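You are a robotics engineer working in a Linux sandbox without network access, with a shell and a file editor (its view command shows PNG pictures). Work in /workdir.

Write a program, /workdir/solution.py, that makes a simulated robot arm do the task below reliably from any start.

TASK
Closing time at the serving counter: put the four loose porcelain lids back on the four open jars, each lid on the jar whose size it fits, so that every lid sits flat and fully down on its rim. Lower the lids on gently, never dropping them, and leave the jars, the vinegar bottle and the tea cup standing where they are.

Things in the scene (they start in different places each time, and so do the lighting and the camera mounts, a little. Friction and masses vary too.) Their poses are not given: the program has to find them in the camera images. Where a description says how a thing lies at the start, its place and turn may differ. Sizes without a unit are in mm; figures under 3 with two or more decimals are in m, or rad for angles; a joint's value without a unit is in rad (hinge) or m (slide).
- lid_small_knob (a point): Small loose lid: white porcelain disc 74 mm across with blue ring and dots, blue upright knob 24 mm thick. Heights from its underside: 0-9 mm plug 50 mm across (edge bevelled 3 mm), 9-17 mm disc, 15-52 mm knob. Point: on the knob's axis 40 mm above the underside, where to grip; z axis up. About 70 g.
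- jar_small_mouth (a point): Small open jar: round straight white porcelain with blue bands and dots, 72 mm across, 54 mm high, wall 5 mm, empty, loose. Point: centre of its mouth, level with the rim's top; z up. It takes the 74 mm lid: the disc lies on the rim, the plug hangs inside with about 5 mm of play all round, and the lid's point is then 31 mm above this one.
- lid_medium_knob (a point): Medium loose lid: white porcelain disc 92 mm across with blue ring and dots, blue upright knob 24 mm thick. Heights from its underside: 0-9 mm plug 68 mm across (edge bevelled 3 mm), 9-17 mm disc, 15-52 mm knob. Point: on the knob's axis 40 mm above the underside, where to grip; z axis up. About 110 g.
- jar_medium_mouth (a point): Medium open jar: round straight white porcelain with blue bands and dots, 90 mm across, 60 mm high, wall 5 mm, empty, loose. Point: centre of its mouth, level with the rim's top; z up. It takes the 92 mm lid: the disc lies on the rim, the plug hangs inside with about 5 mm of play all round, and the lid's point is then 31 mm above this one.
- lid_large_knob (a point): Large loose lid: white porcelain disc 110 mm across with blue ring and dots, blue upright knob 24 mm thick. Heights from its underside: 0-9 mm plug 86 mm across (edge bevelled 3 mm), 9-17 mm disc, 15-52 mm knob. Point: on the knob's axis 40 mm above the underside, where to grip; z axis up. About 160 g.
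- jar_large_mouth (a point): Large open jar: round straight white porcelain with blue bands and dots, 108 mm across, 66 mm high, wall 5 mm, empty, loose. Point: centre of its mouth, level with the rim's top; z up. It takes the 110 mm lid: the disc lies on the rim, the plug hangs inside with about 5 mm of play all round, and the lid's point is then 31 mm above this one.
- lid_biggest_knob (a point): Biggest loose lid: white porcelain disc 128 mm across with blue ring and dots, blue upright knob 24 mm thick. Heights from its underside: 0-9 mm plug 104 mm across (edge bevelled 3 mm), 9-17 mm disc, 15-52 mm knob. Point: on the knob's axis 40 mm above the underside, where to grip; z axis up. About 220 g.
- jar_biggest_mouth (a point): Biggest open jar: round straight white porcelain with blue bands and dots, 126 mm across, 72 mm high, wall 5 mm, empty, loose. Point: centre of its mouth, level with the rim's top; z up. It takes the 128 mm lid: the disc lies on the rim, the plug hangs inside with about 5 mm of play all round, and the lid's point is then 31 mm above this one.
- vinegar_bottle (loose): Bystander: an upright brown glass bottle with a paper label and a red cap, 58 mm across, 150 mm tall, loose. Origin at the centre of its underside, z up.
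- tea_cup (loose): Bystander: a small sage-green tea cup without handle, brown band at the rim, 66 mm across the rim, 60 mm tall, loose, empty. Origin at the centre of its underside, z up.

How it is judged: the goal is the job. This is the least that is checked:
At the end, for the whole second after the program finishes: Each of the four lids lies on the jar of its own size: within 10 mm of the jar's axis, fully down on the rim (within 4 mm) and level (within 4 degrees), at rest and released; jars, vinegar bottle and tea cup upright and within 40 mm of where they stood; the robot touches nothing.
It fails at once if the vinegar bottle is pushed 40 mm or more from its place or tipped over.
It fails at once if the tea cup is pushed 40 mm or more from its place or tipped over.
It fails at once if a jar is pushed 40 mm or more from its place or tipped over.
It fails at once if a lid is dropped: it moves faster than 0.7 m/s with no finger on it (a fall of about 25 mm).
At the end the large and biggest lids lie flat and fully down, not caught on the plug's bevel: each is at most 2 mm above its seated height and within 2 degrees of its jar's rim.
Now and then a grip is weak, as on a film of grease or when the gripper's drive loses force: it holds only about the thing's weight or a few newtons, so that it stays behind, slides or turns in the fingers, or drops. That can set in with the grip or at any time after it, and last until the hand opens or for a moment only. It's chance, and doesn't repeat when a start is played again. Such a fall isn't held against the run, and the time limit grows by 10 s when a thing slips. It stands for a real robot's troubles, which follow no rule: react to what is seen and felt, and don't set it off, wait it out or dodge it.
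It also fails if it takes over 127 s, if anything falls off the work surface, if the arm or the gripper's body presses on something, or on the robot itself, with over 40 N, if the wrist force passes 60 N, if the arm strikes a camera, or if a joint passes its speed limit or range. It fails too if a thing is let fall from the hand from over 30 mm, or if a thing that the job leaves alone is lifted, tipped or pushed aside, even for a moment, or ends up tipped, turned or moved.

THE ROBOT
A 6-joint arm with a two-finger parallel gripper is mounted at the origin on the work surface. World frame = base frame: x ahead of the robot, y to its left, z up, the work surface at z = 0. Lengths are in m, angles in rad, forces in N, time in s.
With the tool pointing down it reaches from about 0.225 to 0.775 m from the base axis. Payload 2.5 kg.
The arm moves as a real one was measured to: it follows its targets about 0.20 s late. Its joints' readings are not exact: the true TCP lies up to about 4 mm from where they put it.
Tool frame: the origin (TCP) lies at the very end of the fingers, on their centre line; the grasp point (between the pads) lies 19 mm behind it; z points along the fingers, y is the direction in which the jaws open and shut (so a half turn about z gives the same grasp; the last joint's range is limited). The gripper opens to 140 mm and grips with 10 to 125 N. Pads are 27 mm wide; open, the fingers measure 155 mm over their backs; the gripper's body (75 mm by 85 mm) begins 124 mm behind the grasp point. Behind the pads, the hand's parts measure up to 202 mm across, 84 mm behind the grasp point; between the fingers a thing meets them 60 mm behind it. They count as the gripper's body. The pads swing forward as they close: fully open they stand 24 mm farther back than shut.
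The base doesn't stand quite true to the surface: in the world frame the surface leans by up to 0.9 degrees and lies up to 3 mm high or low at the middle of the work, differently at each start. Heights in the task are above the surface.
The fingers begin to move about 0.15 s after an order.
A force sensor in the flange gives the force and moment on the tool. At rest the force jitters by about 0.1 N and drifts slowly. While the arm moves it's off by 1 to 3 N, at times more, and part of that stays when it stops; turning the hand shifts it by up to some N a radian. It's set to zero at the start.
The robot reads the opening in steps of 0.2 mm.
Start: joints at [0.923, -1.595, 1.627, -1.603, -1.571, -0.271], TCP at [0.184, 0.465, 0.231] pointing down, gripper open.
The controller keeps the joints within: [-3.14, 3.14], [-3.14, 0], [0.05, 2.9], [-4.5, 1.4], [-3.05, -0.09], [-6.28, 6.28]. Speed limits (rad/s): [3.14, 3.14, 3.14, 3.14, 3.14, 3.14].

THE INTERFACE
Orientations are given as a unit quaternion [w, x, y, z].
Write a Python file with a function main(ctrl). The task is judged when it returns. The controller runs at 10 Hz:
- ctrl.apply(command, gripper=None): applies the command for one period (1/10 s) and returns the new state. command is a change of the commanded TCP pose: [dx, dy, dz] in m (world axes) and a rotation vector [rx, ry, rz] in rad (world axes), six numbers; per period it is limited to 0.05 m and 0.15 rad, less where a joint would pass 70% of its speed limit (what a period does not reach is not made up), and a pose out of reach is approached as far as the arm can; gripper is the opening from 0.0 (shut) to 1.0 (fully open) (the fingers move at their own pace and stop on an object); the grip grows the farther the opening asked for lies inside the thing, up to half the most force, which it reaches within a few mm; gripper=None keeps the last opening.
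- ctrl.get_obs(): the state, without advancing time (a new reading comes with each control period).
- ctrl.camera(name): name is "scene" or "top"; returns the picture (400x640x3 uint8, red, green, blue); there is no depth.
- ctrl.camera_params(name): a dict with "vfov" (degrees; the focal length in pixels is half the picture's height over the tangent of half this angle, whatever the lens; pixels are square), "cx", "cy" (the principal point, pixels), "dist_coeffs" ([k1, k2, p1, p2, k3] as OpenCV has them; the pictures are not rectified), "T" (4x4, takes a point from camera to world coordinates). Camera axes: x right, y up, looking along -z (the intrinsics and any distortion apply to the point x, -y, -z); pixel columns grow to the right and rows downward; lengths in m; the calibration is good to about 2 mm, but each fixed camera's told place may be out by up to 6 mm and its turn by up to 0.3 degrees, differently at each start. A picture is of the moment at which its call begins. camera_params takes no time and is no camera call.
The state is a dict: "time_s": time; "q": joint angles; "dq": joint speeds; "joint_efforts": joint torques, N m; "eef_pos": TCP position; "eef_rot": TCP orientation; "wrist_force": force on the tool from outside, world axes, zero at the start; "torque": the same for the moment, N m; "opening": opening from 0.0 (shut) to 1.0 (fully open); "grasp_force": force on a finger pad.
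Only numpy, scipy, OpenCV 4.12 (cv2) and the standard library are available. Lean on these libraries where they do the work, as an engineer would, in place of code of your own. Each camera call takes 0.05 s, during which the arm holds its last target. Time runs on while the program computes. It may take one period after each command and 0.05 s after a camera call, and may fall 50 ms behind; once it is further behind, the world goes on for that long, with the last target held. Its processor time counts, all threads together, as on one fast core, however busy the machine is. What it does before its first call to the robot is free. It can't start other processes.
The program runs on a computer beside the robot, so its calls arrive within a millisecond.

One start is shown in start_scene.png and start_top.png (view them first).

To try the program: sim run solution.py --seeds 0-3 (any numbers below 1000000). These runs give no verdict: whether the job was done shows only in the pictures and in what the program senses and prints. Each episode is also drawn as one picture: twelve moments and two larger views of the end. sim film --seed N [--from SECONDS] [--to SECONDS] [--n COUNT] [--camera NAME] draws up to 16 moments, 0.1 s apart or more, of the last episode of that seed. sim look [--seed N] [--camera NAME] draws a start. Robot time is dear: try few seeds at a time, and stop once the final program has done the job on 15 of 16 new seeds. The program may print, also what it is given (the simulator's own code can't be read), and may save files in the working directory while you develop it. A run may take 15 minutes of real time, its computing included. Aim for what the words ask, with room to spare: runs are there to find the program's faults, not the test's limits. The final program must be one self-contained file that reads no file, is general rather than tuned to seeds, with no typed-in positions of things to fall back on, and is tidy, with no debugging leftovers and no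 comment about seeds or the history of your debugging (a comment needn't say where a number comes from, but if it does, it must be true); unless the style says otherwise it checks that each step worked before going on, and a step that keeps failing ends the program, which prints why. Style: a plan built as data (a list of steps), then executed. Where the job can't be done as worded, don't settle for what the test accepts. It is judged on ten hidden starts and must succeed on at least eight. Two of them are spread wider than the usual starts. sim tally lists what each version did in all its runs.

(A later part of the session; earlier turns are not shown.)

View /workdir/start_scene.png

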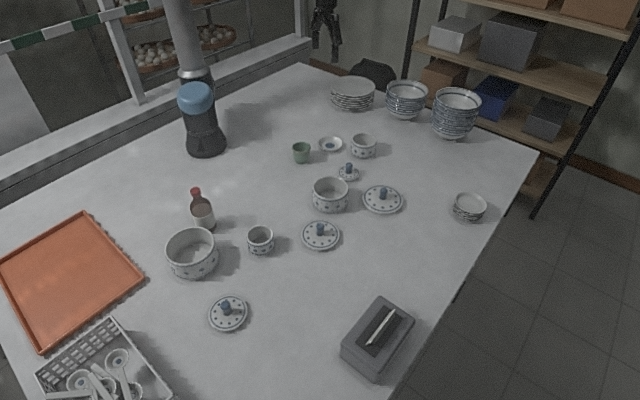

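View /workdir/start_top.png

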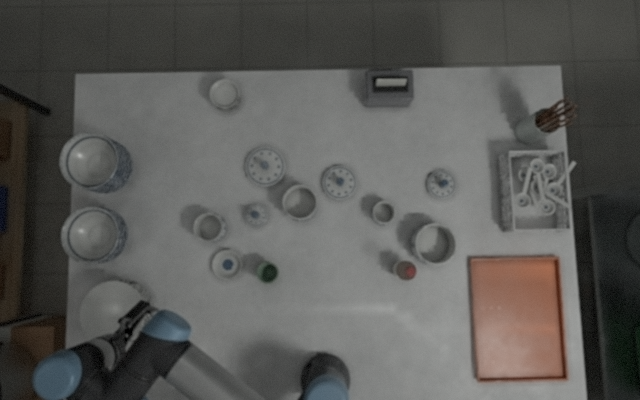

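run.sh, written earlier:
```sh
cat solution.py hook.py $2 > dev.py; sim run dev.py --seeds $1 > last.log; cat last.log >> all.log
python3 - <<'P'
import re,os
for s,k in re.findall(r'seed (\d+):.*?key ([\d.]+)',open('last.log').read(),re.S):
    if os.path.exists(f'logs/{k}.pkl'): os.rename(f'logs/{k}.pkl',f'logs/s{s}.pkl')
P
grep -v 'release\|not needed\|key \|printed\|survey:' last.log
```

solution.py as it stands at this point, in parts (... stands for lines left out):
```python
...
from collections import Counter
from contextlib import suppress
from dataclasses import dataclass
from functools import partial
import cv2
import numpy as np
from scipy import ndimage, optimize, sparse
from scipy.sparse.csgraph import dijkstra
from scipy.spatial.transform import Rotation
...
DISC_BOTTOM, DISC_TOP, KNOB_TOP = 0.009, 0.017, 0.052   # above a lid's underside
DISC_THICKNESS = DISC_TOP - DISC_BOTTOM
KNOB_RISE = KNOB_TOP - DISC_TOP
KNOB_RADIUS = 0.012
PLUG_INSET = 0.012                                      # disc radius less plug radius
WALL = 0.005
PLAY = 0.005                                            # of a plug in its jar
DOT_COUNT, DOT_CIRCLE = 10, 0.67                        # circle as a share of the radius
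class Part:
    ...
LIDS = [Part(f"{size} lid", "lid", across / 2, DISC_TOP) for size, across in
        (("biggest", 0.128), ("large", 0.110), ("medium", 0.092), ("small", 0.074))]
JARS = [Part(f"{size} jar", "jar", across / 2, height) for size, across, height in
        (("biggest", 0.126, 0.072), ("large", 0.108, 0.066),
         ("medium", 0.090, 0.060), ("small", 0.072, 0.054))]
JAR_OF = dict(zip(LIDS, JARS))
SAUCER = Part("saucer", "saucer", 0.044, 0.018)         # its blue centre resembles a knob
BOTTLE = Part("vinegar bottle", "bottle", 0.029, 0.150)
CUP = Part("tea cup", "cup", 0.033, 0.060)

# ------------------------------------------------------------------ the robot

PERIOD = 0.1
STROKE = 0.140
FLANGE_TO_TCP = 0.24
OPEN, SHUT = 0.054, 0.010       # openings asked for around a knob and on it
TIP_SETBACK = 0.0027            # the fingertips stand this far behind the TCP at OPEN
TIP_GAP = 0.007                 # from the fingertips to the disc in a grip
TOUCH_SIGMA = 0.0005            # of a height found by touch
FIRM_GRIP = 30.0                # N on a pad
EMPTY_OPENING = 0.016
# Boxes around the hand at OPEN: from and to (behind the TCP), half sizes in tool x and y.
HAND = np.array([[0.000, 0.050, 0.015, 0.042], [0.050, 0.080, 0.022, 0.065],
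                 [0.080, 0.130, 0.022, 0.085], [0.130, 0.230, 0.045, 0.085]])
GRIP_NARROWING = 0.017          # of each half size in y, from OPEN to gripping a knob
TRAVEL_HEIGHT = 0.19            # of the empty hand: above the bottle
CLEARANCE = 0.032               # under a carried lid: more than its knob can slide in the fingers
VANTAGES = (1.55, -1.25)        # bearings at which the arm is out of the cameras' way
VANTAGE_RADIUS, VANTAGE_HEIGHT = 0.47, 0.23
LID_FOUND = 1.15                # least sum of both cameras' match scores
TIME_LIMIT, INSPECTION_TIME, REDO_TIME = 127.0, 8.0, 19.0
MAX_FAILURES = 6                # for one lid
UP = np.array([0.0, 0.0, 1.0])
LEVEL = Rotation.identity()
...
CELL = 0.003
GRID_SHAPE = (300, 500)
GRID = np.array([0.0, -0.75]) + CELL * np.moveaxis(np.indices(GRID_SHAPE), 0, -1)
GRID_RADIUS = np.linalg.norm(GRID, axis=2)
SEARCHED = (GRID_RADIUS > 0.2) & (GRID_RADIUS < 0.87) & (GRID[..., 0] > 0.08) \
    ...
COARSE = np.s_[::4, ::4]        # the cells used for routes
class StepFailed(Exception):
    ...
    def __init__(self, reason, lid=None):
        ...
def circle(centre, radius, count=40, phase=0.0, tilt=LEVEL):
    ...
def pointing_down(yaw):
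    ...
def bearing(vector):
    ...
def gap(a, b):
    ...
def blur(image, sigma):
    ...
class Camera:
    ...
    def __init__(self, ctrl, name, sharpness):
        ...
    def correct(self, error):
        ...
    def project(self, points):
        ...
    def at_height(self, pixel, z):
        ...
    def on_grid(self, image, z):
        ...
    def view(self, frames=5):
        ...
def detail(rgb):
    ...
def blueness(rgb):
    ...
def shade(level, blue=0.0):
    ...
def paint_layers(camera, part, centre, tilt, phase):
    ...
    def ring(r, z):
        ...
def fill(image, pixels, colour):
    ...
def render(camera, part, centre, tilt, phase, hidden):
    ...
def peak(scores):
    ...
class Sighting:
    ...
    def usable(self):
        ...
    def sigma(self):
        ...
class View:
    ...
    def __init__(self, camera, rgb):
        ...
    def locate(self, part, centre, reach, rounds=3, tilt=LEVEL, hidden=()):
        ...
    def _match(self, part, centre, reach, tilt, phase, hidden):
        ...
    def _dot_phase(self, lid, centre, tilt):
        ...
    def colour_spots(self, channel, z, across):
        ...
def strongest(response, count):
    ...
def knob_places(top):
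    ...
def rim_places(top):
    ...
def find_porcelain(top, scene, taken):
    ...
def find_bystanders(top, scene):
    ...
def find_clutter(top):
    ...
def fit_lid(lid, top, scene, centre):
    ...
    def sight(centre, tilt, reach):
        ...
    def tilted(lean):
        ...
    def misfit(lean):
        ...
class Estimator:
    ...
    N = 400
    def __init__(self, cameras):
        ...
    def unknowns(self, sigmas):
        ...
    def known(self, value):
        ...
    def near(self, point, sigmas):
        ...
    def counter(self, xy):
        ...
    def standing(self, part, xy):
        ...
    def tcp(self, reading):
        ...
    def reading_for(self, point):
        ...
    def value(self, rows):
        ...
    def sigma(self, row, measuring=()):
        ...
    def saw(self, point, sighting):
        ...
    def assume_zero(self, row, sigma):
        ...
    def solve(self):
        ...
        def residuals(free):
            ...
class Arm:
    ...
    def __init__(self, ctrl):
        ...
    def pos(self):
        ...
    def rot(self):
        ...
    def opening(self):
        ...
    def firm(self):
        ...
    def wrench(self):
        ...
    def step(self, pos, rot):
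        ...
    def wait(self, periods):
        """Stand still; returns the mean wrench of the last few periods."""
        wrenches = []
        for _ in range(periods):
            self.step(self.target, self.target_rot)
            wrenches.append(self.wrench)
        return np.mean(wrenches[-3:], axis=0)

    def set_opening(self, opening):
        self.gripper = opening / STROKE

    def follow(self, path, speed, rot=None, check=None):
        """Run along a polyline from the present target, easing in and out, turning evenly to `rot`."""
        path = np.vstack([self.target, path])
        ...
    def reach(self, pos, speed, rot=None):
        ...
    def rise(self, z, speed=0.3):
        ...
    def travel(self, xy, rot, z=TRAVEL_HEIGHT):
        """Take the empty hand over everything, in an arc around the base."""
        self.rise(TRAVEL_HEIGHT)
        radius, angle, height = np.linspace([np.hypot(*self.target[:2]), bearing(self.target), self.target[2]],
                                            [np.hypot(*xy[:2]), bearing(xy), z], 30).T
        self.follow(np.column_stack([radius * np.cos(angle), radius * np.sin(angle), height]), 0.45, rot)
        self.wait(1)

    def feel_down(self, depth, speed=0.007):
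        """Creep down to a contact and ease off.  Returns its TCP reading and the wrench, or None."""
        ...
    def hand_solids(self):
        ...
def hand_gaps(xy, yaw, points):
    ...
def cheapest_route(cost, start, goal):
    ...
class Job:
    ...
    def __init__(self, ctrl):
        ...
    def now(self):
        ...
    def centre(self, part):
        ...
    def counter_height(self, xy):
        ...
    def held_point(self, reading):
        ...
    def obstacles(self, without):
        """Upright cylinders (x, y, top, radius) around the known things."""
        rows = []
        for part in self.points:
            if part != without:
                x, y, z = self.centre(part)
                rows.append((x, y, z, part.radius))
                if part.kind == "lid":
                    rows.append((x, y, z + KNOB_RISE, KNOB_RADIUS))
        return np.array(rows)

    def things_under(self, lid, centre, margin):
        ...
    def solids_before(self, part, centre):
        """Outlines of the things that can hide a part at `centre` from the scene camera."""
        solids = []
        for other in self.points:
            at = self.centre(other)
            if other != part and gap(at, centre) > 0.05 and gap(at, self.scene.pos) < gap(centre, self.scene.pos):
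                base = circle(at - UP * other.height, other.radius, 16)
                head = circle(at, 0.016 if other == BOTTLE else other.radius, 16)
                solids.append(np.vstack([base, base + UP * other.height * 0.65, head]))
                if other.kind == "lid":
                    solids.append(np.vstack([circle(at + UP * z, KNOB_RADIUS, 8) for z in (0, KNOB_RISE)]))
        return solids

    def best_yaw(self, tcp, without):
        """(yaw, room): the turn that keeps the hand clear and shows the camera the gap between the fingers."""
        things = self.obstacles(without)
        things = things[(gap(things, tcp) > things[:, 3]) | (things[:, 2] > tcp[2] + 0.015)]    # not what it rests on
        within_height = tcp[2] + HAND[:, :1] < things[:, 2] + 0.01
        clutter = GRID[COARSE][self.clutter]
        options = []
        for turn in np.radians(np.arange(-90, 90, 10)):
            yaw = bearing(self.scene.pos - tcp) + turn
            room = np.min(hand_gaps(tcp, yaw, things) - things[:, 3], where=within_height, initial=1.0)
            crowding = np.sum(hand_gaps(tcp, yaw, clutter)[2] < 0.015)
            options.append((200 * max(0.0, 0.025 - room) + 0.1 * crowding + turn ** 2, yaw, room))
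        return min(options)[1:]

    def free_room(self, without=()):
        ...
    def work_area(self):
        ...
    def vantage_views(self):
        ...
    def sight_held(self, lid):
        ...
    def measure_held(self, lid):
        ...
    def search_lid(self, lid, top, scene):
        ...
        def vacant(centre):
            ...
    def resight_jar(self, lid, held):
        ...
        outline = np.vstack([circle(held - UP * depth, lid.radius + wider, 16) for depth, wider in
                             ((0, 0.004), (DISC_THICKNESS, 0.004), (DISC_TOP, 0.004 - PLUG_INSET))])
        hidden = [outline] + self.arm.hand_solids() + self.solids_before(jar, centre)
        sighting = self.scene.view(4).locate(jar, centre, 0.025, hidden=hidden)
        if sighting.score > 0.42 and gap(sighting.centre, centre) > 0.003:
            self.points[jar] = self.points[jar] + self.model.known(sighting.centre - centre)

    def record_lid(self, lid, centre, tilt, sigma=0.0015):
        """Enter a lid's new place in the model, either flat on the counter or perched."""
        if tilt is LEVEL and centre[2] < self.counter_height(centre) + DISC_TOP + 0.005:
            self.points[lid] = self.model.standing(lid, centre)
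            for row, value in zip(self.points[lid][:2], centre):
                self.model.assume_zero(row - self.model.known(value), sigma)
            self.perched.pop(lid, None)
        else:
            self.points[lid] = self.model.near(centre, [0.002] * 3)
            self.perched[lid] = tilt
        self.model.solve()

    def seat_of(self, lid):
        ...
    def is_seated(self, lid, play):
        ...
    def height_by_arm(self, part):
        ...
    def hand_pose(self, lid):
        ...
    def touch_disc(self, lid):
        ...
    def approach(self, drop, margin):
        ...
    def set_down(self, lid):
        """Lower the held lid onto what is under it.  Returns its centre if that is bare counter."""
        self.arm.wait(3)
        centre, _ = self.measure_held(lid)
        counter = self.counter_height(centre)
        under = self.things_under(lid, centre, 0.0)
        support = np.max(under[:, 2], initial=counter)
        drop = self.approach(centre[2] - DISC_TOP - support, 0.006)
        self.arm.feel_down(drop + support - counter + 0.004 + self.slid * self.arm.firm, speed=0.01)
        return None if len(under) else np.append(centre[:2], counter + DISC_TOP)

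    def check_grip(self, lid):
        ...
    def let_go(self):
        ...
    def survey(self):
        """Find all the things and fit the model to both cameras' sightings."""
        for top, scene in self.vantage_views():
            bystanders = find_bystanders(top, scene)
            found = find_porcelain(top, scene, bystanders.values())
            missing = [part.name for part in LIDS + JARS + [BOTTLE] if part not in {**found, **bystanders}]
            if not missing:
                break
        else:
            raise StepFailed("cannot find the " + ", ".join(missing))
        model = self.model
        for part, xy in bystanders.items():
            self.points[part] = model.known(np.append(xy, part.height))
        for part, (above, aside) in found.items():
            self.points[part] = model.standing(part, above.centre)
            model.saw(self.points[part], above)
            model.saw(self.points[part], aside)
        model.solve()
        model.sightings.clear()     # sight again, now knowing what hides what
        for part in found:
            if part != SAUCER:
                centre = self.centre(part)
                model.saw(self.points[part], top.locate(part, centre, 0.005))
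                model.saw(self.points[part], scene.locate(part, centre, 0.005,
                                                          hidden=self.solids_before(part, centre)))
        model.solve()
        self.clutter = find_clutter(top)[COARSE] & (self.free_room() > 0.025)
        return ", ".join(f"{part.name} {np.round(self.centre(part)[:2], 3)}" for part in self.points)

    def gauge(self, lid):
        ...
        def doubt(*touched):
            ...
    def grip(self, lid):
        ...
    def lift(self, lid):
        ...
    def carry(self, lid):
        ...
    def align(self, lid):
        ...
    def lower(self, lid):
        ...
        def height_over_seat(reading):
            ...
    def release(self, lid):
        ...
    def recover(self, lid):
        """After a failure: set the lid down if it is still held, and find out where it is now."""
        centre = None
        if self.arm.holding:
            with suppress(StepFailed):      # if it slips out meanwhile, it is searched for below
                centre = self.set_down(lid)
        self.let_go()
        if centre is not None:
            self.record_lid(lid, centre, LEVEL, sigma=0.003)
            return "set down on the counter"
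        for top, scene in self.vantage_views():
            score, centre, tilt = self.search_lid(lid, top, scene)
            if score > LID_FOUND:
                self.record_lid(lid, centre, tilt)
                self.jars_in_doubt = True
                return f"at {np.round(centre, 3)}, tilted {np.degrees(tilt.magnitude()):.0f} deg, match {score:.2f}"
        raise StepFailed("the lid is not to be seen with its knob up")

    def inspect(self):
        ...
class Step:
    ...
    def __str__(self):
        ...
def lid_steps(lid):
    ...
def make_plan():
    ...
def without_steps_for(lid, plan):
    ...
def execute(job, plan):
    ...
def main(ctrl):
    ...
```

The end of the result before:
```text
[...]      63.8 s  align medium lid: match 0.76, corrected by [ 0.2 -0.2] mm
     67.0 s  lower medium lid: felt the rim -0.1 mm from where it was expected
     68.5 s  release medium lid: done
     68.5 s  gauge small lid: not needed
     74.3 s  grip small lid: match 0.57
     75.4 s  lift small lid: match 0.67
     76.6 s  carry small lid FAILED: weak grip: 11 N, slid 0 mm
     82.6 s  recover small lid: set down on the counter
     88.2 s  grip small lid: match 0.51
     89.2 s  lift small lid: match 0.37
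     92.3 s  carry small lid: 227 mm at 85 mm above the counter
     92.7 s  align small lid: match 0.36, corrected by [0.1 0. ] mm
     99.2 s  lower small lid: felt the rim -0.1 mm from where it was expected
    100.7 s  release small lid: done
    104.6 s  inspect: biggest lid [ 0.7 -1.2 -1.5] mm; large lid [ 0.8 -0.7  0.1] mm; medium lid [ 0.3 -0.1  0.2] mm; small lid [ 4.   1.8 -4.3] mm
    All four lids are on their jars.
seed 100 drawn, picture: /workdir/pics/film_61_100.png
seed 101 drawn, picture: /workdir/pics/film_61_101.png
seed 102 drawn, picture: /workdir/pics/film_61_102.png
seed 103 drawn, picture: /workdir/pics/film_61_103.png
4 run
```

```bash
cd /workdir; python3 - <<'E'
s=open('solution.py').read()
def rep(a,b,n=1):
    global s
    assert s.count(a)>=1,a
    s=s.replace(a,b)
def between(a,b,new):
    global s
    i=s.index(a); j=s.index(b,i); s=s[:i]+new+s[j:]
rep('CUP = Part(','BOTTLE_SHOULDER, BOTTLE_NECK_RADIUS = 0.120, 0.017\nCUP = Part(')
between("                rows.append((x, y, z, part.radius))","        return np.array(rows)",'''                if part == BOTTLE:
                    rows += [(x, y, BOTTLE_SHOULDER, part.radius), (x, y, z, BOTTLE_NECK_RADIUS)]
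                elif part.kind == "lid":
                    rows += [(x, y, z, part.radius), (x, y, z + KNOB_RISE, KNOB_RADIUS)]
                else:
                    rows.append((x, y, z, part.radius))
''')
rep("circle(at, 0.016 if other == BOTTLE","circle(at, BOTTLE_NECK_RADIUS if other == BOTTLE")
rep("max(0.0, 0.025 - room)","max(0.0, 0.02 - room)")
rep("def record_lid(self, lid, centre, tilt, sigma=0.0015)","def record_lid(self, lid, centre, tilt)")
rep("self.model.known(value), sigma)","self.model.known(value), 0.0015)")
rep('''        if tilt is LEVEL and centre[2] < self.counter_height(centre) + DISC_TOP + 0.005:
''','''        raised = centre[2] - DISC_TOP - self.counter_height(centre)
        if tilt is LEVEL and raised < (0.004 if len(self.things_under(lid, centre, -0.005)) else 0.008):
''')
rep('''Returns its centre if that is bare counter."""''','''If that is bare counter, notes its place and returns True."""''')
rep('''        return None if len(under) else np.append(centre[:2], counter + DISC_TOP)
''','''        if len(under):
            return False
        xy = self.held_point(self.arm.pos)[:2] + self.model.unknowns([0.0012] * 2)
        self.points[lid] = np.vstack([xy, self.model.counter(centre) + self.model.known(DISC_TOP)])
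        self.perched.pop(lid, None)
        return True
''')
between("        centre = None\n        if self.arm.holding","        for top, scene in self.vantage_views():\n            score, centre, tilt = self.search_lid",'''        on_counter = False
        if self.arm.holding:
            with suppress(StepFailed):      # if it slips out meanwhile, it is searched for below
                on_counter = self.set_down(lid)
        self.let_go()
        if on_counter:
            return "set down on the counter"
''')
open('solution.py','w').write(s)
E
python3 -m pyflakes solution.py 2>/dev/null; awk 'length>120' solution.py
show(){ grep -E '^seed.*(ran|stopped)|peaks|FAILED|recover|inspect|All four|Stopped|placed|Error' $1 | sed 's/peaks (.*)://'; grep -o 'felt the rim [^ ]*' $1 | awk '{printf $4" "}'; echo; }
sim run solution.py --seeds 200-203 > f2.log; show f2.log; sim run solution.py --seeds 204-207 > f3.log; show f3.log
```

```text
seed 200: ran (89.78 s, 1.97 s of it while the program computed)
   {'wrist_N': 16.44, 'joint_speed': 0.41}
     63.5 s  lift small lid FAILED: weak grip: 5 N, slid 19 mm
     65.0 s  recover small lid: set down on the counter
     69.0 s  lift small lid FAILED: weak grip: 4 N, slid 20 mm
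     70.4 s  recover small lid: set down on the counter
     88.5 s  inspect: biggest lid [-0.3  0.3 -0. ] mm; large lid [ 0.1 -0.   0.5] mm; medium lid [ 0.2  0.  -1.6] mm; small lid [0.3 0.1 0. ] mm
    All four lids are on their jars.
seed 201: ran (86.43 s, 2.02 s of it while the program computed)
   {'wrist_N': 11.8, 'joint_speed': 0.47}
     85.1 s  inspect: biggest lid [-0.6  0.3 -0.4] mm; large lid [ 1.  -1.4 -0.5] mm; medium lid [ 1.6 -0.8 -1.6] mm; small lid [-1.6  0.7 -1.3] mm
    All four lids are on their jars.
seed 202: ran (79.46 s, 2.46 s of it while the program computed)
   {'wrist_N': 13.3, 'joint_speed': 0.4}
     78.2 s  inspect: biggest lid [-0.1 -0.4 -0.5] mm; large lid [ 0.8 -1.2 -0.5] mm; medium lid [ 1.   0.4 -1.5] mm; small lid [-0.9 -0.1 -0.3] mm
    All four lids are on their jars.
seed 203: ran (72.35 s, 2.45 s of it while the program computed)
   {'wrist_N': 15.97, 'joint_speed': 0.31}
     71.0 s  inspect: biggest lid [ 0.6 -0.1 -0.8] mm; large lid [-0.   0.3 -0.3] mm; medium lid [ 0.4 -0.   0.4] mm; small lid [-0.8  0.2 -1. ] mm
    All four lids are on their jars.
+0.6 +0.4 +0.6 +0.7 -0.6 -0.1 +0.7 +0.3 -0.6 +0.8 +0.7 -0.0 -1.3 +0.0 +0.3 +0.3 
seed 204: ran (62.03 s, 3.52 s of it while the program computed)
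   {'wrist_N': 17.65, 'joint_speed': 0.62}
     26.2 s  carry biggest lid FAILED: the arm does not reach [ 0.574 -0.367  0.129]
     33.1 s  recover biggest lid: at [ 0.634 -0.236  0.017], tilted 0 deg, match 1.84
     40.6 s  grip biggest lid FAILED: the fingers missed the knob: they are 10 mm apart
     45.4 s  recover biggest lid: at [ 0.603 -0.272  0.017], tilted 0 deg, match 1.84
     52.3 s  grip biggest lid FAILED: the fingers missed the knob: they are 10 mm apart
     56.8 s  recover biggest lid: at [ 0.563 -0.288  0.017], tilted 0 deg, match 1.84
     56.8 s  grip biggest lid FAILED: there is no room for the hand at the biggest lid
     58.8 s  recover biggest lid: at [ 0.563 -0.288  0.017], tilted 0 deg, match 1.84
     58.8 s  grip biggest lid FAILED: there is no room for the hand at the biggest lid
     60.7 s  recover biggest lid: at [ 0.563 -0.288  0.017], tilted 0 deg, match 1.84
     60.7 s  grip biggest lid FAILED: there is no room for the hand at the biggest lid
    Stopped: grip biggest lid keeps failing: there is no room for the hand at the biggest lid
seed 205: ran (77.59 s, 2.49 s of it while the program computed)
   {'wrist_N': 10.42, 'joint_speed': 0.38}
     76.3 s  inspect: biggest lid [-0.5  0.6 -0.8] mm; large lid [-0.6  0.2 -0.5] mm; medium lid [ 0.7 -1.1 -0.9] mm; small lid [-0.9  0.3 -1. ] mm
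    All four lids are on their jars.
seed 206: ran (80.47 s, 2.27 s of it while the program computed)
   {'wrist_N': 13.55, 'joint_speed': 0.44}
     60.3 s  lift small lid FAILED: weak grip: 8 N, slid 0 mm
     63.7 s  recover small lid: set down on the counter
     79.2 s  inspect: biggest lid [ 1.7 -0.7 -0.5] mm; large lid [-0.6  0.2  0.2] mm; medium lid [ 1.2 -0.8 -1.4] mm; small lid [-0.6  0.1 -0.3] mm
    All four lids are on their jars.
seed 207: ran (92.3 s, 2.4 s of it while the program computed)
   {'wrist_N': 16.06, 'joint_speed': 0.42}
     17.2 s  lift biggest lid FAILED: weak grip: 8 N, slid 19 mm
     18.7 s  recover biggest lid: set down on the counter
     22.7 s  lift biggest lid FAILED: weak grip: 11 N, slid 19 mm
     24.3 s  recover biggest lid: set down on the counter
     91.0 s  inspect: biggest lid [-0.1  0.  -0.8] mm; large lid [-0.  0.  0.] mm; medium lid [-0.8 -0.1 -0.3] mm; small lid [-0.2  0.1  0.1] mm
    All four lids are on their jars.
+0.6 +0.1 +0.1 +0.1 -2.2 -0.1 -0.1 +0.0 -0.5 -0.1 +0.7 +0.3
```

```bash
cd /workdir; sed -n '/seed 204/,/Stopped/p' f3.log | cut -c1-330 | head -12; ls pics | grep 204; bash run.sh 204 | head -8; python3 - <<'E'
import pickle,numpy as np
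np.set_printoptions(precision=2,suppress=True,linewidth=200)
log,_,_=pickle.load(open('logs/s204.pkl','rb'))
for c,g,o in log[:300:5]: print('%.1f'%o['time_s'],(o['eef_pos']*1e3).round(0),o['q'],o['eef_rot'],(c*[1e3,1e3,1e3,1,1,1]))
E
```

```text
seed 204: ran (62.03 s, 3.52 s of it while the program computed)
  peaks (forces smoothed over 0.04 s; joint_speed as a share of its limit): {'wrist_N': 17.65, 'joint_speed': 0.62}
  printed:
      2.3 s  survey: vinegar bottle [0.39 0.3 ], tea cup [ 0.537 -0.006], biggest lid [0.424 0.134], large lid [0.56  0.375], medium lid [ 0.396 -0.298], small lid [ 0.572 -0.1  ], biggest jar [ 0.573 -0.368], large jar [0.657 0.172], medium jar [ 0.671 -0.049], small jar [ 0.431 -0.468], saucer [0.471 0.472]
     10.7 s  gauge biggest lid: touched the small lid; the jar's height will be known to 1.0 mm
     16.8 s  grip biggest lid: match 0.88
     17.8 s  lift biggest lid: match 0.87
     26.2 s  carry biggest lid FAILED: the arm does not reach [ 0.574 -0.367  0.129]
     33.1 s  recover biggest lid: at [ 0.634 -0.236  0.017], tilted 0 deg, match 1.84
     40.6 s  grip biggest lid FAILED: the fingers missed the knob: they are 10 mm apart
     45.4 s  recover biggest lid: at [ 0.603 -0.272  0.017], tilted 0 deg, match 1.84
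     52.3 s  grip biggest lid FAILED: the fingers missed the knob: they are 10 mm apart
film_69_204.png
seed 204: ran (61.97 s, 3.47 s of it while the program computed)
  peaks (forces smoothed over 0.04 s; joint_speed as a share of its limit): {'wrist_N': 17.32, 'joint_speed': 0.62}
     10.9 s  gauge biggest lid: touched the small lid; the jar's height will be known to 1.0 mm
     17.0 s  grip biggest lid: match 0.89
     18.0 s  lift biggest lid: match 0.87
     26.5 s  carry biggest lid FAILED: the arm does not reach [ 0.574 -0.367  0.129]
     33.4 s  recover biggest lid: at [ 0.634 -0.238  0.017], tilted 0 deg, match 1.84
     40.9 s  grip biggest lid FAILED: the fingers missed the knob: they are 10 mm apart
0.1 [184. 465. 231.] [ 0.92 -1.59  1.63 -1.6  -1.57 -0.27] [ 0.    0.83  0.56 -0.  ] [-2.31  0.48 -0.02  0.    0.    0.  ]
0.6 [107. 475. 231.] [ 1.07 -1.63  1.66 -1.6  -1.57 -0.12] [ 0.    0.83  0.56 -0.  ] [-33.76  -1.59  -0.23   0.     0.     0.  ]
1.1 [ 12. 470. 230.] [ 1.26 -1.67  1.7  -1.6  -1.57  0.06] [-0.    0.83  0.56  0.  ] [0. 0. 0. 0. 0. 0.]
3.0 [ 40. 472. 229.] [ 1.2  -1.66  1.69 -1.61 -1.57 -0.1 ] [-0.   0.8  0.6  0. ] [27.81 -0.34 -1.34 -0.    0.    0.09]
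3.5 [174. 460. 222.] [ 0.93 -1.61  1.67 -1.63 -1.57 -0.82] [-0.    0.64  0.77 -0.  ] [27.95 -9.1  -1.36 -0.    0.    0.1 ]
4.0 [310. 405. 215.] [ 0.65 -1.57  1.64 -1.64 -1.57 -1.6 ] [-0.    0.43  0.9  -0.  ] [ 24.14 -16.78  -1.31  -0.     0.     0.1 ]
4.5 [425. 314. 209.] [ 0.38 -1.52  1.61 -1.66 -1.57 -2.37] [ 0.    0.2   0.98 -0.  ] [ 18.55 -22.82  -1.27  -0.     0.     0.1 ]
5.0 [510. 195. 202.] [ 0.12 -1.48  1.58 -1.67 -1.57 -3.13] [-0.   -0.05  1.   -0.  ] [ 11.62 -27.01  -1.23  -0.     0.     0.1 ]
5.5 [560.  57. 196.] [-0.14 -1.44  1.55 -1.68 -1.57 -3.88] [-0.   -0.29  0.96 -0.  ] [  4.3 -29.1  -1.2  -0.    0.    0.1]
6.0 [573. -75. 191.] [-0.36 -1.4   1.52 -1.69 -1.57 -4.55] [-0.   -0.5   0.87 -0.  ] [-0.23 -6.72 -0.27 -0.    0.    0.02]
6.5 [ 572. -100.  186.] [-0.41 -1.39  1.52 -1.7  -1.57 -4.68] [ 0.   -0.53  0.85 -0.  ] [  0.     0.   -11.78   0.     0.    -0.  ]
7.0 [ 573. -101.  104.] [-0.41 -1.34  1.68 -1.91 -1.57 -4.68] [ 0.   -0.53  0.85 -0.  ] [  0.     0.   -22.29   0.     0.    -0.  ]
7.5 [ 572. -100.   29.] [-0.41 -1.27  1.8  -2.09 -1.57 -4.68] [-0.   -0.53  0.85  0.  ] [0. 0. 0. 0. 0. 0.]
8.0 [ 572. -100.   25.] [-0.41 -1.27  1.8  -2.1  -1.57 -4.68] [-0.   -0.53  0.84 -0.  ] [0. 0. 0. 0. 0. 0.]
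8.5 [ 572. -100.   23.] [-0.41 -1.26  1.8  -2.11 -1.57 -4.68] [-0.   -0.53  0.85  0.  ] [ 0.   0.  -0.7  0.   0.   0. ]
9.0 [ 572. -100.   19.] [-0.41 -1.26  1.81 -2.12 -1.57 -4.68] [ 0.   -0.53  0.84 -0.  ] [ 0.   0.  -0.7  0.   0.   0. ]
9.5 [ 572. -100.   16.] [-0.41 -1.25  1.81 -2.13 -1.57 -4.68] [-0.   -0.53  0.85 -0.  ] [ 0.   0.  -0.7  0.   0.   0. ]
10.0 [ 572. -100.   17.] [-0.41 -1.26  1.81 -2.12 -1.57 -4.68] [-0.   -0.53  0.85  0.  ] [0.   0.   6.63 0.   0.   0.  ]
10.5 [ 573. -101.   94.] [-0.41 -1.34  1.7  -1.93 -1.57 -4.68] [-0.   -0.53  0.85  0.  ] [ 0.    0.   27.46  0.    0.    0.  ]
11.0 [ 572. -100.  185.] [-0.41 -1.39  1.52 -1.7  -1.57 -4.68] [ 0.   -0.53  0.84 -0.  ] [-0.36  1.2   0.    0.    0.    0.01]
11.5 [558. -60. 190.] [-0.35 -1.44  1.57 -1.7  -1.57 -4.79] [-0.   -0.61  0.8   0.  ] [-9.41 21.37  0.    0.    0.    0.1 ]
12.0 [507.  40. 190.] [-0.19 -1.57  1.7  -1.71 -1.57 -5.1 ] [-0.    0.77 -0.63  0.  ] [-14.26  18.5    0.     0.    -0.     0.1 ]
12.5 [439. 120. 190.] [-0.03 -1.7   1.83 -1.7  -1.57 -5.38] [-0.    0.89 -0.45  0.  ] [-4.05  3.47  0.   -0.   -0.    0.02]
13.0 [424. 133. 186.] [-0.   -1.72  1.86 -1.71 -1.57 -5.43] [-0.    0.91 -0.42  0.  ] [  0.     0.   -11.92   0.     0.     0.  ]
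13.5 [425. 133. 103.] [-0.   -1.67  2.03 -1.94 -1.57 -5.43] [-0.    0.91 -0.42  0.  ] [  0.     0.   -22.55   0.     0.    -0.  ]
14.0 [424. 133.  27.] [-0.   -1.58  2.16 -2.16 -1.57 -5.43] [ 0.    0.91 -0.42 -0.  ] [0. 0. 0. 0. 0. 0.]
14.5 [424. 133.  23.] [-0.   -1.57  2.17 -2.17 -1.57 -5.43] [-0.    0.91 -0.42  0.  ] [0. 0. 0. 0. 0. 0.]
15.0 [424. 133.  21.] [-0.   -1.57  2.17 -2.18 -1.57 -5.43] [-0.    0.91 -0.42  0.  ] [ 0.   0.  -0.7  0.   0.   0. ]
15.5 [424. 133.  17.] [-0.   -1.56  2.18 -2.19 -1.57 -5.43] [-0.    0.91 -0.42  0.  ] [ 0.   0.  -0.7  0.   0.   0. ]
16.0 [424. 133.  17.] [-0.   -1.56  2.18 -2.19 -1.57 -5.43] [ 0.    0.91 -0.42  0.  ] [ 0.    0.    4.85 -0.    0.    0.  ]
16.5 [424. 133.  26.] [-0.   -1.58  2.16 -2.16 -1.57 -5.43] [-0.    0.91 -0.42  0.  ] [0. 0. 0. 0. 0. 0.]
17.2 [424. 133.  28.] [-0.   -1.58  2.16 -2.15 -1.57 -5.43] [ 0.    0.91 -0.42 -0.  ] [0.   0.   6.67 0.   0.   0.  ]
17.7 [424. 133.  46.] [-0.   -1.6   2.13 -2.1  -1.57 -5.43] [ 0.    0.91 -0.42 -0.  ] [0. 0. 0. 0. 0. 0.]
18.5 [424. 133.  53.] [-0.   -1.61  2.12 -2.08 -1.57 -5.43] [ 0.    0.91 -0.42 -0.  ] [ 0.   0.  10.6  0.   0.   0. ]
19.0 [424. 133. 108.] [-0.   -1.68  2.02 -1.92 -1.57 -5.43] [ 0.    0.91 -0.42 -0.  ] [0.   0.   6.87 0.   0.   0.  ]
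19.5 [421. 131. 128.] [-0.01 -1.7   1.99 -1.86 -1.57 -5.44] [ 0.    0.91 -0.41 -0.  ] [-7.49 -7.75  0.    0.    0.    0.01]
20.0 [398.  63. 129.] [-0.18 -1.8   2.07 -1.84 -1.57 -5.68] [ 0.    0.92 -0.39 -0.  ] [ -0.01 -21.58   0.    -0.     0.     0.02]
20.5 [401. -43. 129.] [-0.45 -1.8   2.07 -1.84 -1.57 -6.03] [ 0.    0.94 -0.34 -0.  ] [ 10.29 -18.91   0.     0.    -0.     0.02]
21.0 [ 451. -137.  129.] [-0.58 -1.63  1.92 -1.87 -1.57 -6.25] [ 0.    0.95 -0.3  -0.  ] [ 12.19 -17.79   0.     0.     0.     0.02]
21.5 [ 534. -194.  129.] [-0.57 -1.39  1.66 -1.85 -1.6  -6.28] [ 0.01  0.96 -0.28 -0.  ] [ 12.35 -17.66   0.    -0.     0.     0.02]
22.0 [ 606. -250.  129.] [-0.56 -1.17  1.39 -1.78 -1.64 -6.28] [ 0.04  0.96 -0.28 -0.01] [  3.93 -16.16   0.     0.     0.     0.01]
22.5 [ 630. -277.  129.] [-0.56 -1.09  1.27 -1.75 -1.67 -6.28] [ 0.05  0.96 -0.28 -0.01] [ 0.  0.  0. -0. -0. -0.]
23.0 [ 631. -278.  129.] [-0.56 -1.09  1.27 -1.75 -1.67 -6.28] [ 0.05  0.96 -0.28 -0.01] [-0.34 -0.53  0.    0.   -0.    0.  ]
23.5 [ 630. -279.  129.] [-0.56 -1.09  1.27 -1.74 -1.67 -6.28] [ 0.05  0.96 -0.28 -0.01] [-6.25 -9.92  0.02  0.01 -0.01  0.02]
24.0 [ 628. -282.  129.] [-0.57 -1.09  1.26 -1.74 -1.66 -6.28] [ 0.04  0.96 -0.28 -0.02] [-4.82 -7.65  0.01  0.01 -0.    0.02]
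24.5 [ 627. -284.  129.] [-0.57 -1.09  1.26 -1.73 -1.66 -6.28] [ 0.04  0.96 -0.28 -0.02] [0. 0. 0. 0. 0. 0.]
25.0 [ 627. -284.  129.] [-0.57 -1.09  1.26 -1.73 -1.66 -6.28] [ 0.04  0.96 -0.28 -0.02] [-2.94 -4.63 -0.01  0.   -0.    0.01]
25.5 [ 628. -284.  129.] [-0.57 -1.09  1.26 -1.73 -1.66 -6.28] [ 0.04  0.96 -0.28 -0.02] [-5.88 -9.27 -0.01  0.01 -0.01  0.02]
26.0 [ 628. -284.  129.] [-0.57 -1.09  1.26 -1.73 -1.66 -6.28] [ 0.04  0.96 -0.28 -0.02] [-1.34 -2.12 -0.    0.   -0.    0.  ]
26.5 [ 628. -284.  129.] [-0.57 -1.09  1.26 -1.73 -1.66 -6.28] [ 0.04  0.96 -0.28 -0.02] [0. 0. 0. 0. 0. 0.]
27.2 [ 628. -284.  127.] [-0.57 -1.09  1.26 -1.74 -1.66 -6.28] [ 0.04  0.96 -0.28 -0.02] [ 0.    0.   -6.56  0.    0.    0.  ]
27.7 [ 628. -284.  104.] [-0.57 -1.07  1.3  -1.79 -1.66 -6.28] [ 0.04  0.96 -0.28 -0.02] [0. 0. 0. 0. 0. 0.]
28.2 [ 628. -284.  101.] [-0.57 -1.07  1.31 -1.8  -1.66 -6.28] [ 0.04  0.96 -0.28 -0.02] [ 0.  0. -1.  0.  0.  0.]
28.7 [ 628. -284.   96.] [-0.57 -1.07  1.32 -1.81 -1.66 -6.28] [ 0.04  0.96 -0.28 -0.02] [ 0.  0. -1.  0.  0.  0.]
29.2 [ 628. -284.   94.] [-0.57 -1.07  1.32 -1.81 -1.66 -6.28] [ 0.04  0.96 -0.28 -0.02] [0. 0. 0. 0. 0. 0.]
29.7 [ 628. -284.   94.] [-0.57 -1.07  1.32 -1.81 -1.66 -6.28] [ 0.04  0.96 -0.28 -0.02] [0.   0.   1.29 0.   0.   0.  ]
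30.2 [ 628. -284.  137.] [-0.57 -1.09  1.24 -1.71 -1.66 -6.28] [ 0.04  0.96 -0.28 -0.02] [ 0.    0.   18.47  0.    0.    0.  ]
30.7 [ 627. -285.  189.] [-0.58 -1.1   1.13 -1.59 -1.66 -6.28] [ 0.04  0.96 -0.28 -0.02] [-7.26 -6.92  0.66  0.    0.    0.  ]
31.2 [ 562. -322.  199.] [-0.66 -1.2   1.25 -1.61 -1.7  -6.28] [ 0.06  0.94 -0.32 -0.03] [-38.59 -20.87   3.14   0.     0.     0.  ]
31.7 [ 421. -343.  215.] [-0.8  -1.45  1.53 -1.64 -1.78 -6.28] [ 0.1   0.92 -0.39 -0.05] [-43.65  -3.94   3.58   0.     0.     0.  ]
```

```bash
cd /workdir; python3 - <<'E'
s=open('solution.py').read()
def rep(a,b,n=1):
    global s
    assert s.count(a)>=1,a
    s=s.replace(a,b)
rep('''    def set_opening(self''','''    def nearest_yaw(self, yaw):
        """This yaw or its half turn: the nearer one, unless that winds the last joint up too far."""
        now = bearing(self.target_rot.apply([1, 0, 0]))
        winding = self.obs["q"][5] - bearing(self.pos)
        turn = (yaw - now + np.pi / 2) % np.pi - np.pi / 2
        if abs(winding - turn) > MAX_WINDING and turn * winding < 0:
            turn -= np.copysign(np.pi, turn)
        return now + turn

    def set_opening(self''')
rep("TRAVEL_HEIGHT =","MAX_WINDING = 3.3               # of the last joint at bearing 0; the rest of its range is for swinging\nTRAVEL_HEIGHT =")
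rep("        return min(options)[1:]\n","        _, yaw, room = min(options)\n        return self.arm.nearest_yaw(yaw), room\n")
rep('''0.45, rot)
        self.wait(1)
''','''0.45, rot)
        self.wait(1)
        if gap(self.pos, self.target) > 0.012:
            self.reach(self.target, 0.1, rot)
''')
open('solution.py','w').write(s)
E
cat > show.sh <<'E'
grep -E '^seed.*(ran|stopped)|peaks|FAILED|recover|inspect|All four|Stopped|placed|Error' $1 | sed 's/peaks (.*)://'; grep -o 'felt the rim [^ ]*' $1 | awk '{printf $4" "}'; echo
E
sim run solution.py --seeds 204 > g0.log; bash show.sh g0.log; sim run solution.py --seeds 300-303 > g1.log; bash show.sh g1.log
```

```text
seed 204: ran (78.42 s, 1.92 s of it while the program computed)
   {'wrist_N': 17.32, 'joint_speed': 0.43}
     77.1 s  inspect: biggest lid [-0.8  0.4 -0.4] mm; large lid [-0.5  0.8 -0.7] mm; medium lid [-0.5  0.6 -0.6] mm; small lid [ 0.6 -0.1 -0.4] mm
    All four lids are on their jars.
+0.5 +0.2 +0.3 +0.3 
seed 300: ran (85.63 s, 2.33 s of it while the program computed)
   {'wrist_N': 12.77, 'joint_speed': 0.37}
     84.3 s  inspect: biggest lid [-0.3 -0.1 -0.4] mm; large lid [-0.9  0.1 -0.1] mm; medium lid [ 0.2 -0.6  0.4] mm; small lid [-0.2 -0.1 -0.4] mm
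    All four lids are on their jars.
seed 301: ran (70.69 s, 2.29 s of it while the program computed)
   {'wrist_N': 15.38, 'joint_speed': 0.39}
     69.4 s  inspect: biggest lid [ 0.  -0.  -0.6] mm; large lid [ 0.2 -0.2 -0.1] mm; medium lid [ 0.2  0.3 -1.6] mm; small lid [ 0.   0.3 -0.6] mm
    All four lids are on their jars.
seed 302: ran (70.2 s, 2.5 s of it while the program computed)
   {'wrist_N': 10.51, 'joint_speed': 0.48}
     68.9 s  inspect: biggest lid [-0.1  0.2 -0.1] mm; large lid [-0.8  1.  -0.3] mm; medium lid [ 0.3 -0.  -0.3] mm; small lid [ 0.5  0.4 -3.9] mm
    All four lids are on their jars.
seed 303: ran (80.41 s, 2.31 s of it while the program computed)
   {'wrist_N': 15.79, 'joint_speed': 0.56}
     79.1 s  inspect: biggest lid [ 0.1 -0.5 -0.2] mm; large lid [-1.3  0.  -0.6] mm; medium lid [-0.7 -0.1  0.1] mm; small lid [-2.  -0.5 -0.3] mm
    All four lids are on their jars.
-0.6 +0.6 +0.3 +0.2 +0.2 -0.3 +0.5 -0.3 +0.6 +0.0 +0.8 -0.1 +0.5 +0.6 +0.2 +0.7
```

```bash
cd /workdir; sim run solution.py --seeds 304-307 > g2.log; bash show.sh g2.log; sim run solution.py --seeds 308-311 > g3.log; bash show.sh g3.log
```

```text
seed 304: ran (84.78 s, 2.18 s of it while the program computed)
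   {'wrist_N': 14.53, 'joint_speed': 0.52}
     83.5 s  inspect: biggest lid [ 0.2  0.1 -0.3] mm; large lid [-0.3  0.1 -0.2] mm; medium lid [ 0.2 -0.3  0.3] mm; small lid [-0.1 -0.4 -0.2] mm
    All four lids are on their jars.
seed 305: ran (81.27 s, 2.57 s of it while the program computed)
   {'wrist_N': 12.78, 'joint_speed': 0.44}
     80.0 s  inspect: biggest lid [ 0.7 -1.2 -0.6] mm; large lid [-0.  -0.1 -0.5] mm; medium lid [ 0.5  0.7 -2.3] mm; small lid [ 0.3  0.8 -3.4] mm
    All four lids are on their jars.
seed 306: ran (81.72 s, 2.42 s of it while the program computed)
   {'wrist_N': 13.78, 'joint_speed': 0.39}
     80.4 s  inspect: biggest lid [-0.4 -0.2 -0.1] mm; large lid [-0.3 -0.1  0. ] mm; medium lid [ 0.7 -0.4 -1.8] mm; small lid [ 0.6  0.1 -3.8] mm
    All four lids are on their jars.
seed 307: ran (72.01 s, 3.31 s of it while the program computed)
   {'wrist_N': 16.13, 'joint_speed': 0.43}
     70.7 s  inspect: biggest lid [-0.2  0.1 -0.7] mm; large lid [-1.2  0.1 -0.8] mm; medium lid [-0.   0.7 -1. ] mm; small lid [-0.8  0.3 -1.8] mm
    All four lids are on their jars.
+1.2 +0.6 -0.1 -0.0 +0.1 -1.2 -1.1 -0.0 +0.7 -0.1 +1.4 -0.1 +0.3 +0.6 -0.0 -0.1 
seed 308: ran (101.78 s, 2.08 s of it while the program computed)
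   {'wrist_N': 17.42, 'joint_speed': 0.41}
     39.6 s  lift large lid FAILED: weak grip: 23 N, slid 0 mm
     43.2 s  recover large lid: set down on the counter
     47.4 s  carry large lid FAILED: weak grip: 14 N, slid 0 mm
     51.4 s  recover large lid: set down on the counter
    100.5 s  inspect: biggest lid [ 1.4 -2.7 -1. ] mm; large lid [-0.3  0.6 -0.1] mm; medium lid [ 0.4 -1.7 -1.2] mm; small lid [-0.4 -0.6 -0.9] mm
    All four lids are on their jars.
seed 309: ran (83.48 s, 2.67 s of it while the program computed)
   {'wrist_N': 15.94, 'joint_speed': 0.53}
     82.2 s  inspect: biggest lid [-0.2  0.5 -0.3] mm; large lid [ 0.  -0.2 -0. ] mm; medium lid [ 0.4  0.1 -0. ] mm; small lid [-0.1 -0.4 -1. ] mm
    All four lids are on their jars.
seed 310: ran (86.18 s, 3.17 s of it while the program computed)
   {'wrist_N': 12.17, 'joint_speed': 0.43}
     28.7 s  lift large lid FAILED: weak grip: 13 N, slid 19 mm
     30.3 s  recover large lid: set down on the counter
     64.1 s  lift small lid FAILED: weak grip: 13 N, slid 0 mm
     67.7 s  recover small lid: set down on the counter
     84.9 s  inspect: biggest lid [ 0.1  0.4 -0.3] mm; large lid [-0.2  0.3 -0.4] mm; medium lid [ 0.8 -0.2 -0.9] mm; small lid [-0.   0.3 -0.5] mm
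    All four lids are on their jars.
seed 311: ran (85.13 s, 2.53 s of it while the program computed)
   {'wrist_N': 18.13, 'joint_speed': 0.53}
     83.8 s  inspect: biggest lid [ 0.9 -1.5  0.3] mm; large lid [0.1 0.4 0.1] mm; medium lid [-1.2  0.4 -0.8] mm; small lid [-1.1  0.5 -1.1] mm
    All four lids are on their jars.
-1.5 +0.7 +0.1 +0.0 +0.7 +0.0 +0.0 -0.2 +0.7 -0.4 -0.1 -0.1 +0.7 +0.1 +0.8 +0.3
```

```bash
cd /workdir; sim run solution.py --seeds 312-315 > g4.log; bash show.sh g4.log; sim tally solution.py; python3 - <<'E'
import cv2,glob,numpy as np,re
fs=[sorted(glob.glob(f'pics/film_*_{s}.png'))[-1] for s in range(300,316)]
ims=[cv2.convertScaleAbs(cv2.imread(f)[790:1090,730:1130],alpha=1.4) for f in fs]
cv2.imwrite('v.png',np.vstack([np.hstack(ims[i:i+4]) for i in range(0,16,4)]))
E
```

View /workdir/v.png

```text
seed 312: ran (93.82 s, 2.12 s of it while the program computed)
   {'wrist_N': 14.03, 'joint_speed': 0.51}
     51.3 s  lift medium lid FAILED: weak grip: 5 N, slid 19 mm
     52.8 s  recover medium lid: set down on the counter
     56.8 s  lift medium lid FAILED: weak grip: 66 N, slid 0 mm
     60.2 s  recover medium lid: set down on the counter
     92.5 s  inspect: biggest lid [ 0.5  0.3 -1.1] mm; large lid [-0.   0.3 -0.2] mm; medium lid [ 0.5 -0.   0.3] mm; small lid [ 0.2 -0.2 -1. ] mm
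    All four lids are on their jars.
seed 313: ran (83.8 s, 2.4 s of it while the program computed)
   {'wrist_N': 11.12, 'joint_speed': 0.44}
     82.5 s  inspect: biggest lid [ 0.7 -1.5 -2.3] mm; large lid [ 0.   0.  -0.6] mm; medium lid [ 0.4 -0.2 -1.8] mm; small lid [-0.8  1.1 -1.9] mm
    All four lids are on their jars.
seed 314: ran (85.55 s, 2.95 s of it while the program computed)
   {'wrist_N': 13.24, 'joint_speed': 0.56}
     84.2 s  inspect: biggest lid [-0.3 -0.2 -1. ] mm; large lid [-0.3  0.3 -0.8] mm; medium lid [ 0.4 -0.6 -1.2] mm; small lid [ 0.8 -0.5 -3.4] mm
    All four lids are on their jars.
seed 315: ran (84.51 s, 2.81 s of it while the program computed)
   {'wrist_N': 11.95, 'joint_speed': 0.43}
     28.0 s  lift large lid FAILED: weak grip: 4 N, slid 20 mm
     29.5 s  recover large lid: set down on the counter
     83.2 s  inspect: biggest lid [-0.6  0.4 -0.7] mm; large lid [-0.6  1.5 -1.2] mm; medium lid [ 0.8  0.6 -3.2] mm; small lid [-0.5  0.6 -4. ] mm
    All four lids are on their jars.
-0.3 -0.1 +0.2 -0.1 -0.2 +1.2 -0.6 +0.1 -0.2 -0.5 +0.8 +0.1 +0.1 -0.5 +0.3 +0.1 
versions 1-1: 1 runs
version 2, probe.py: 24 runs, on seeds 0-23; peak wrist force 0 N, highest fall 0 mm, largest shift of a thing to be left alone 0 mm
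version 3, probe.py: 20 runs, on seeds 0-19; peak wrist force 0 N, highest fall 0 mm, largest shift of a thing to be left alone 0 mm
version 4, exp.py: 1 runs, on seeds 0; peak wrist force 24 N, highest fall 0 mm, largest shift of a thing to be left alone 1 mm
version 5, dev.py: 2 runs, on seeds 0-1; peak wrist force 28 N, highest fall 0 mm, largest shift of a thing to be left alone 0 mm
version 6, dev.py: 4 runs, on seeds 2-5; peak wrist force 37 N, highest fall 0 mm, largest shift of a thing to be left alone 0 mm
version 7, dev.py: 2 runs, on seeds 6-7; peak wrist force 23 N, highest fall 76 mm, largest shift of a thing to be left alone 0 mm
version 8, dev.py: 2 runs, on seeds 8-9; peak wrist force 16 N, highest fall 33 mm, largest shift of a thing to be left alone 8 mm
version 9, dev.py: 1 runs, on seeds 10; peak wrist force 16 N, highest fall 0 mm, largest shift of a thing to be left alone 3 mm
version 10, solution.py: 4 runs, on seeds 100-103; peak wrist force 18 N, highest fall 0 mm, largest shift of a thing to be left alone 0 mm
version 11, solution.py: 8 runs, on seeds 200-207; peak wrist force 18 N, highest fall 9 mm, largest shift of a thing to be left alone 51 mm
version 12, dev.py: 1 runs, on seeds 204; peak wrist force 17 N, highest fall 12 mm, largest shift of a thing to be left alone 53 mm
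version 13, solution.py as it stands: 17 runs, on seeds 204,300-315; peak wrist force 18 N, highest fall 0 mm, largest shift of a thing to be left alone 0 mm
```

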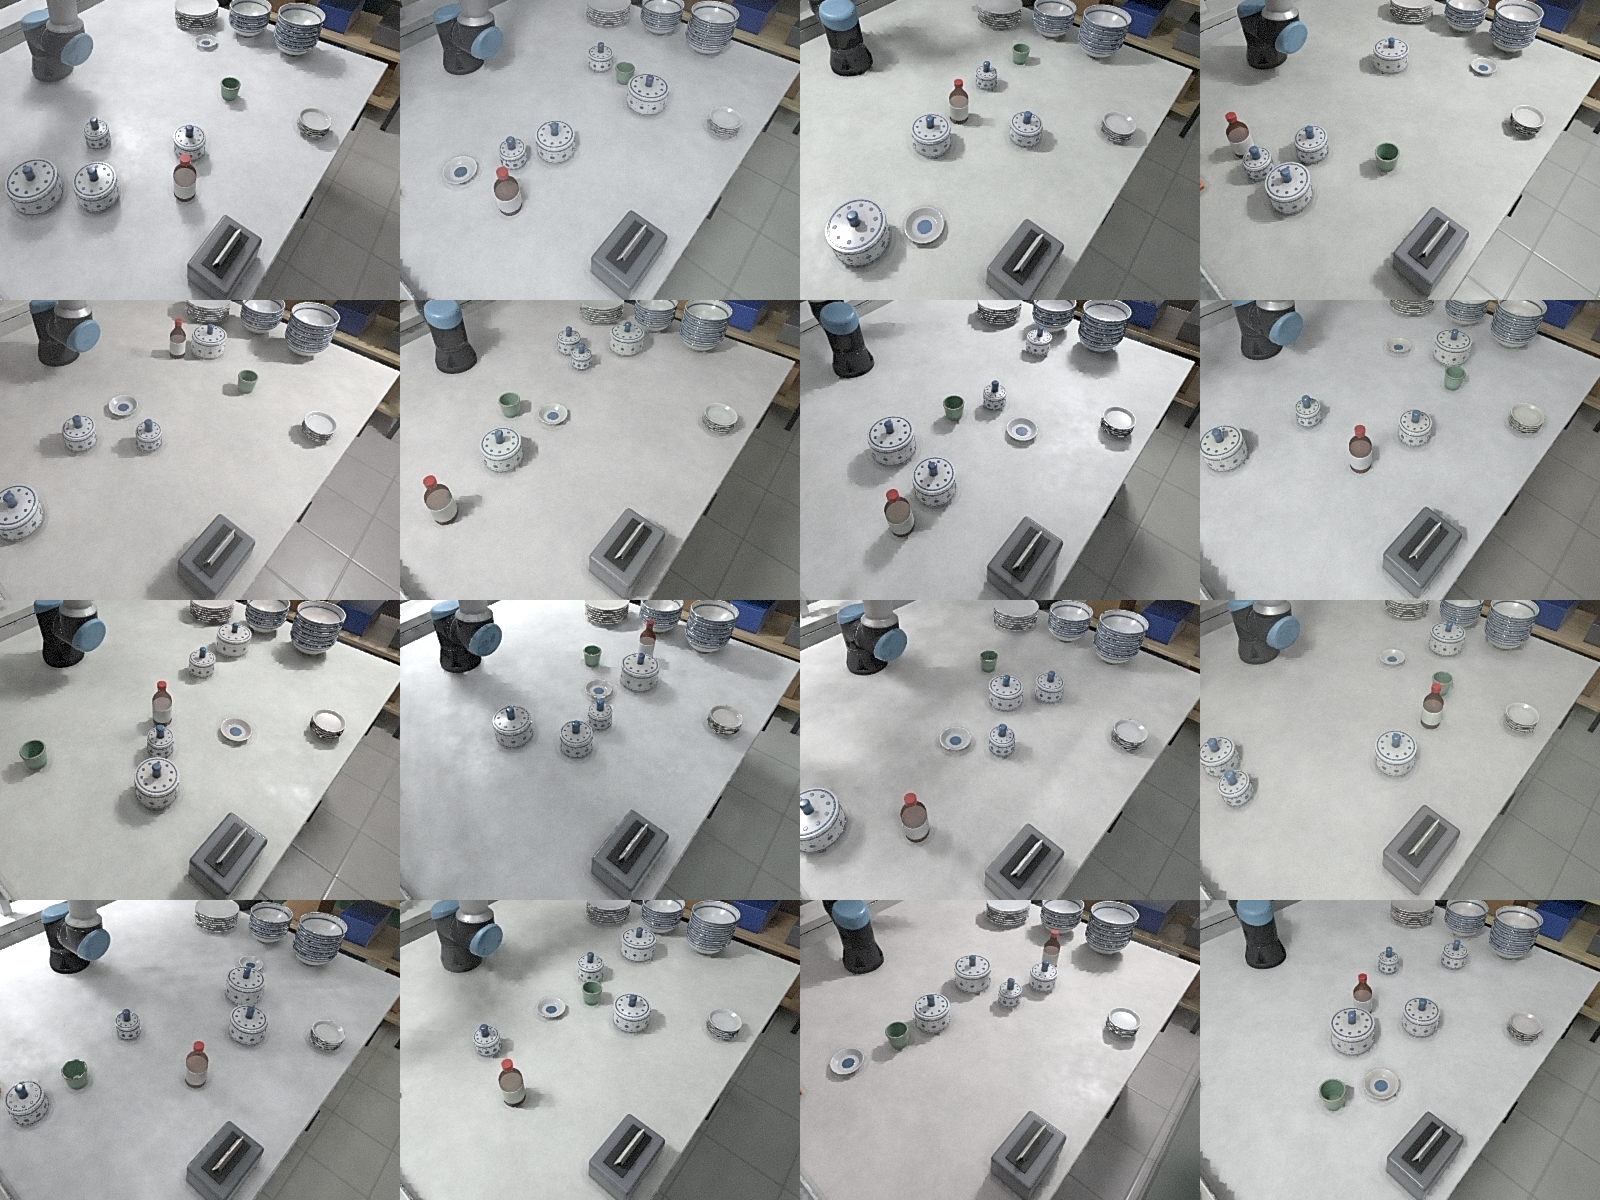

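```bash
cd /workdir; python3 - <<'E'
import ast,re,collections
s=open('solution.py').read(); t=ast.parse(s)
names={n.name for n in ast.walk(t) if isinstance(n,(ast.FunctionDef,ast.ClassDef))}|set(re.findall(r'\b[A-Z][A-Z_]{2,}\b',s))|{a.name for n in ast.walk(t) if isinstance(n,ast.ImportFrom) for a in n.names}
print('used once:',[n for n in names if len(re.findall(r'\b'+n+r'\b',s))<2]); print(re.findall(r'(?i)seed|debug|pickle|\bopen\(',s))
E
mkdir -p dev && mv $(ls -d *.py *.log *.sh *.pkl *.json v*.png data logs | grep -v '^solution.py$') dev/; rm -rf __pycache__; ls; grep -h FAILED dev/g[1-4].log | wc -l
```

```text
used once: ['FAILED', 'INTER_AREA', 'BORDER_REPLICATE', '__str__', 'main', 'MORPH_TOPHAT', 'INTER_LINEAR']
[]
dev
pics
solution.py
start_scene.png
start_top.png
7
```

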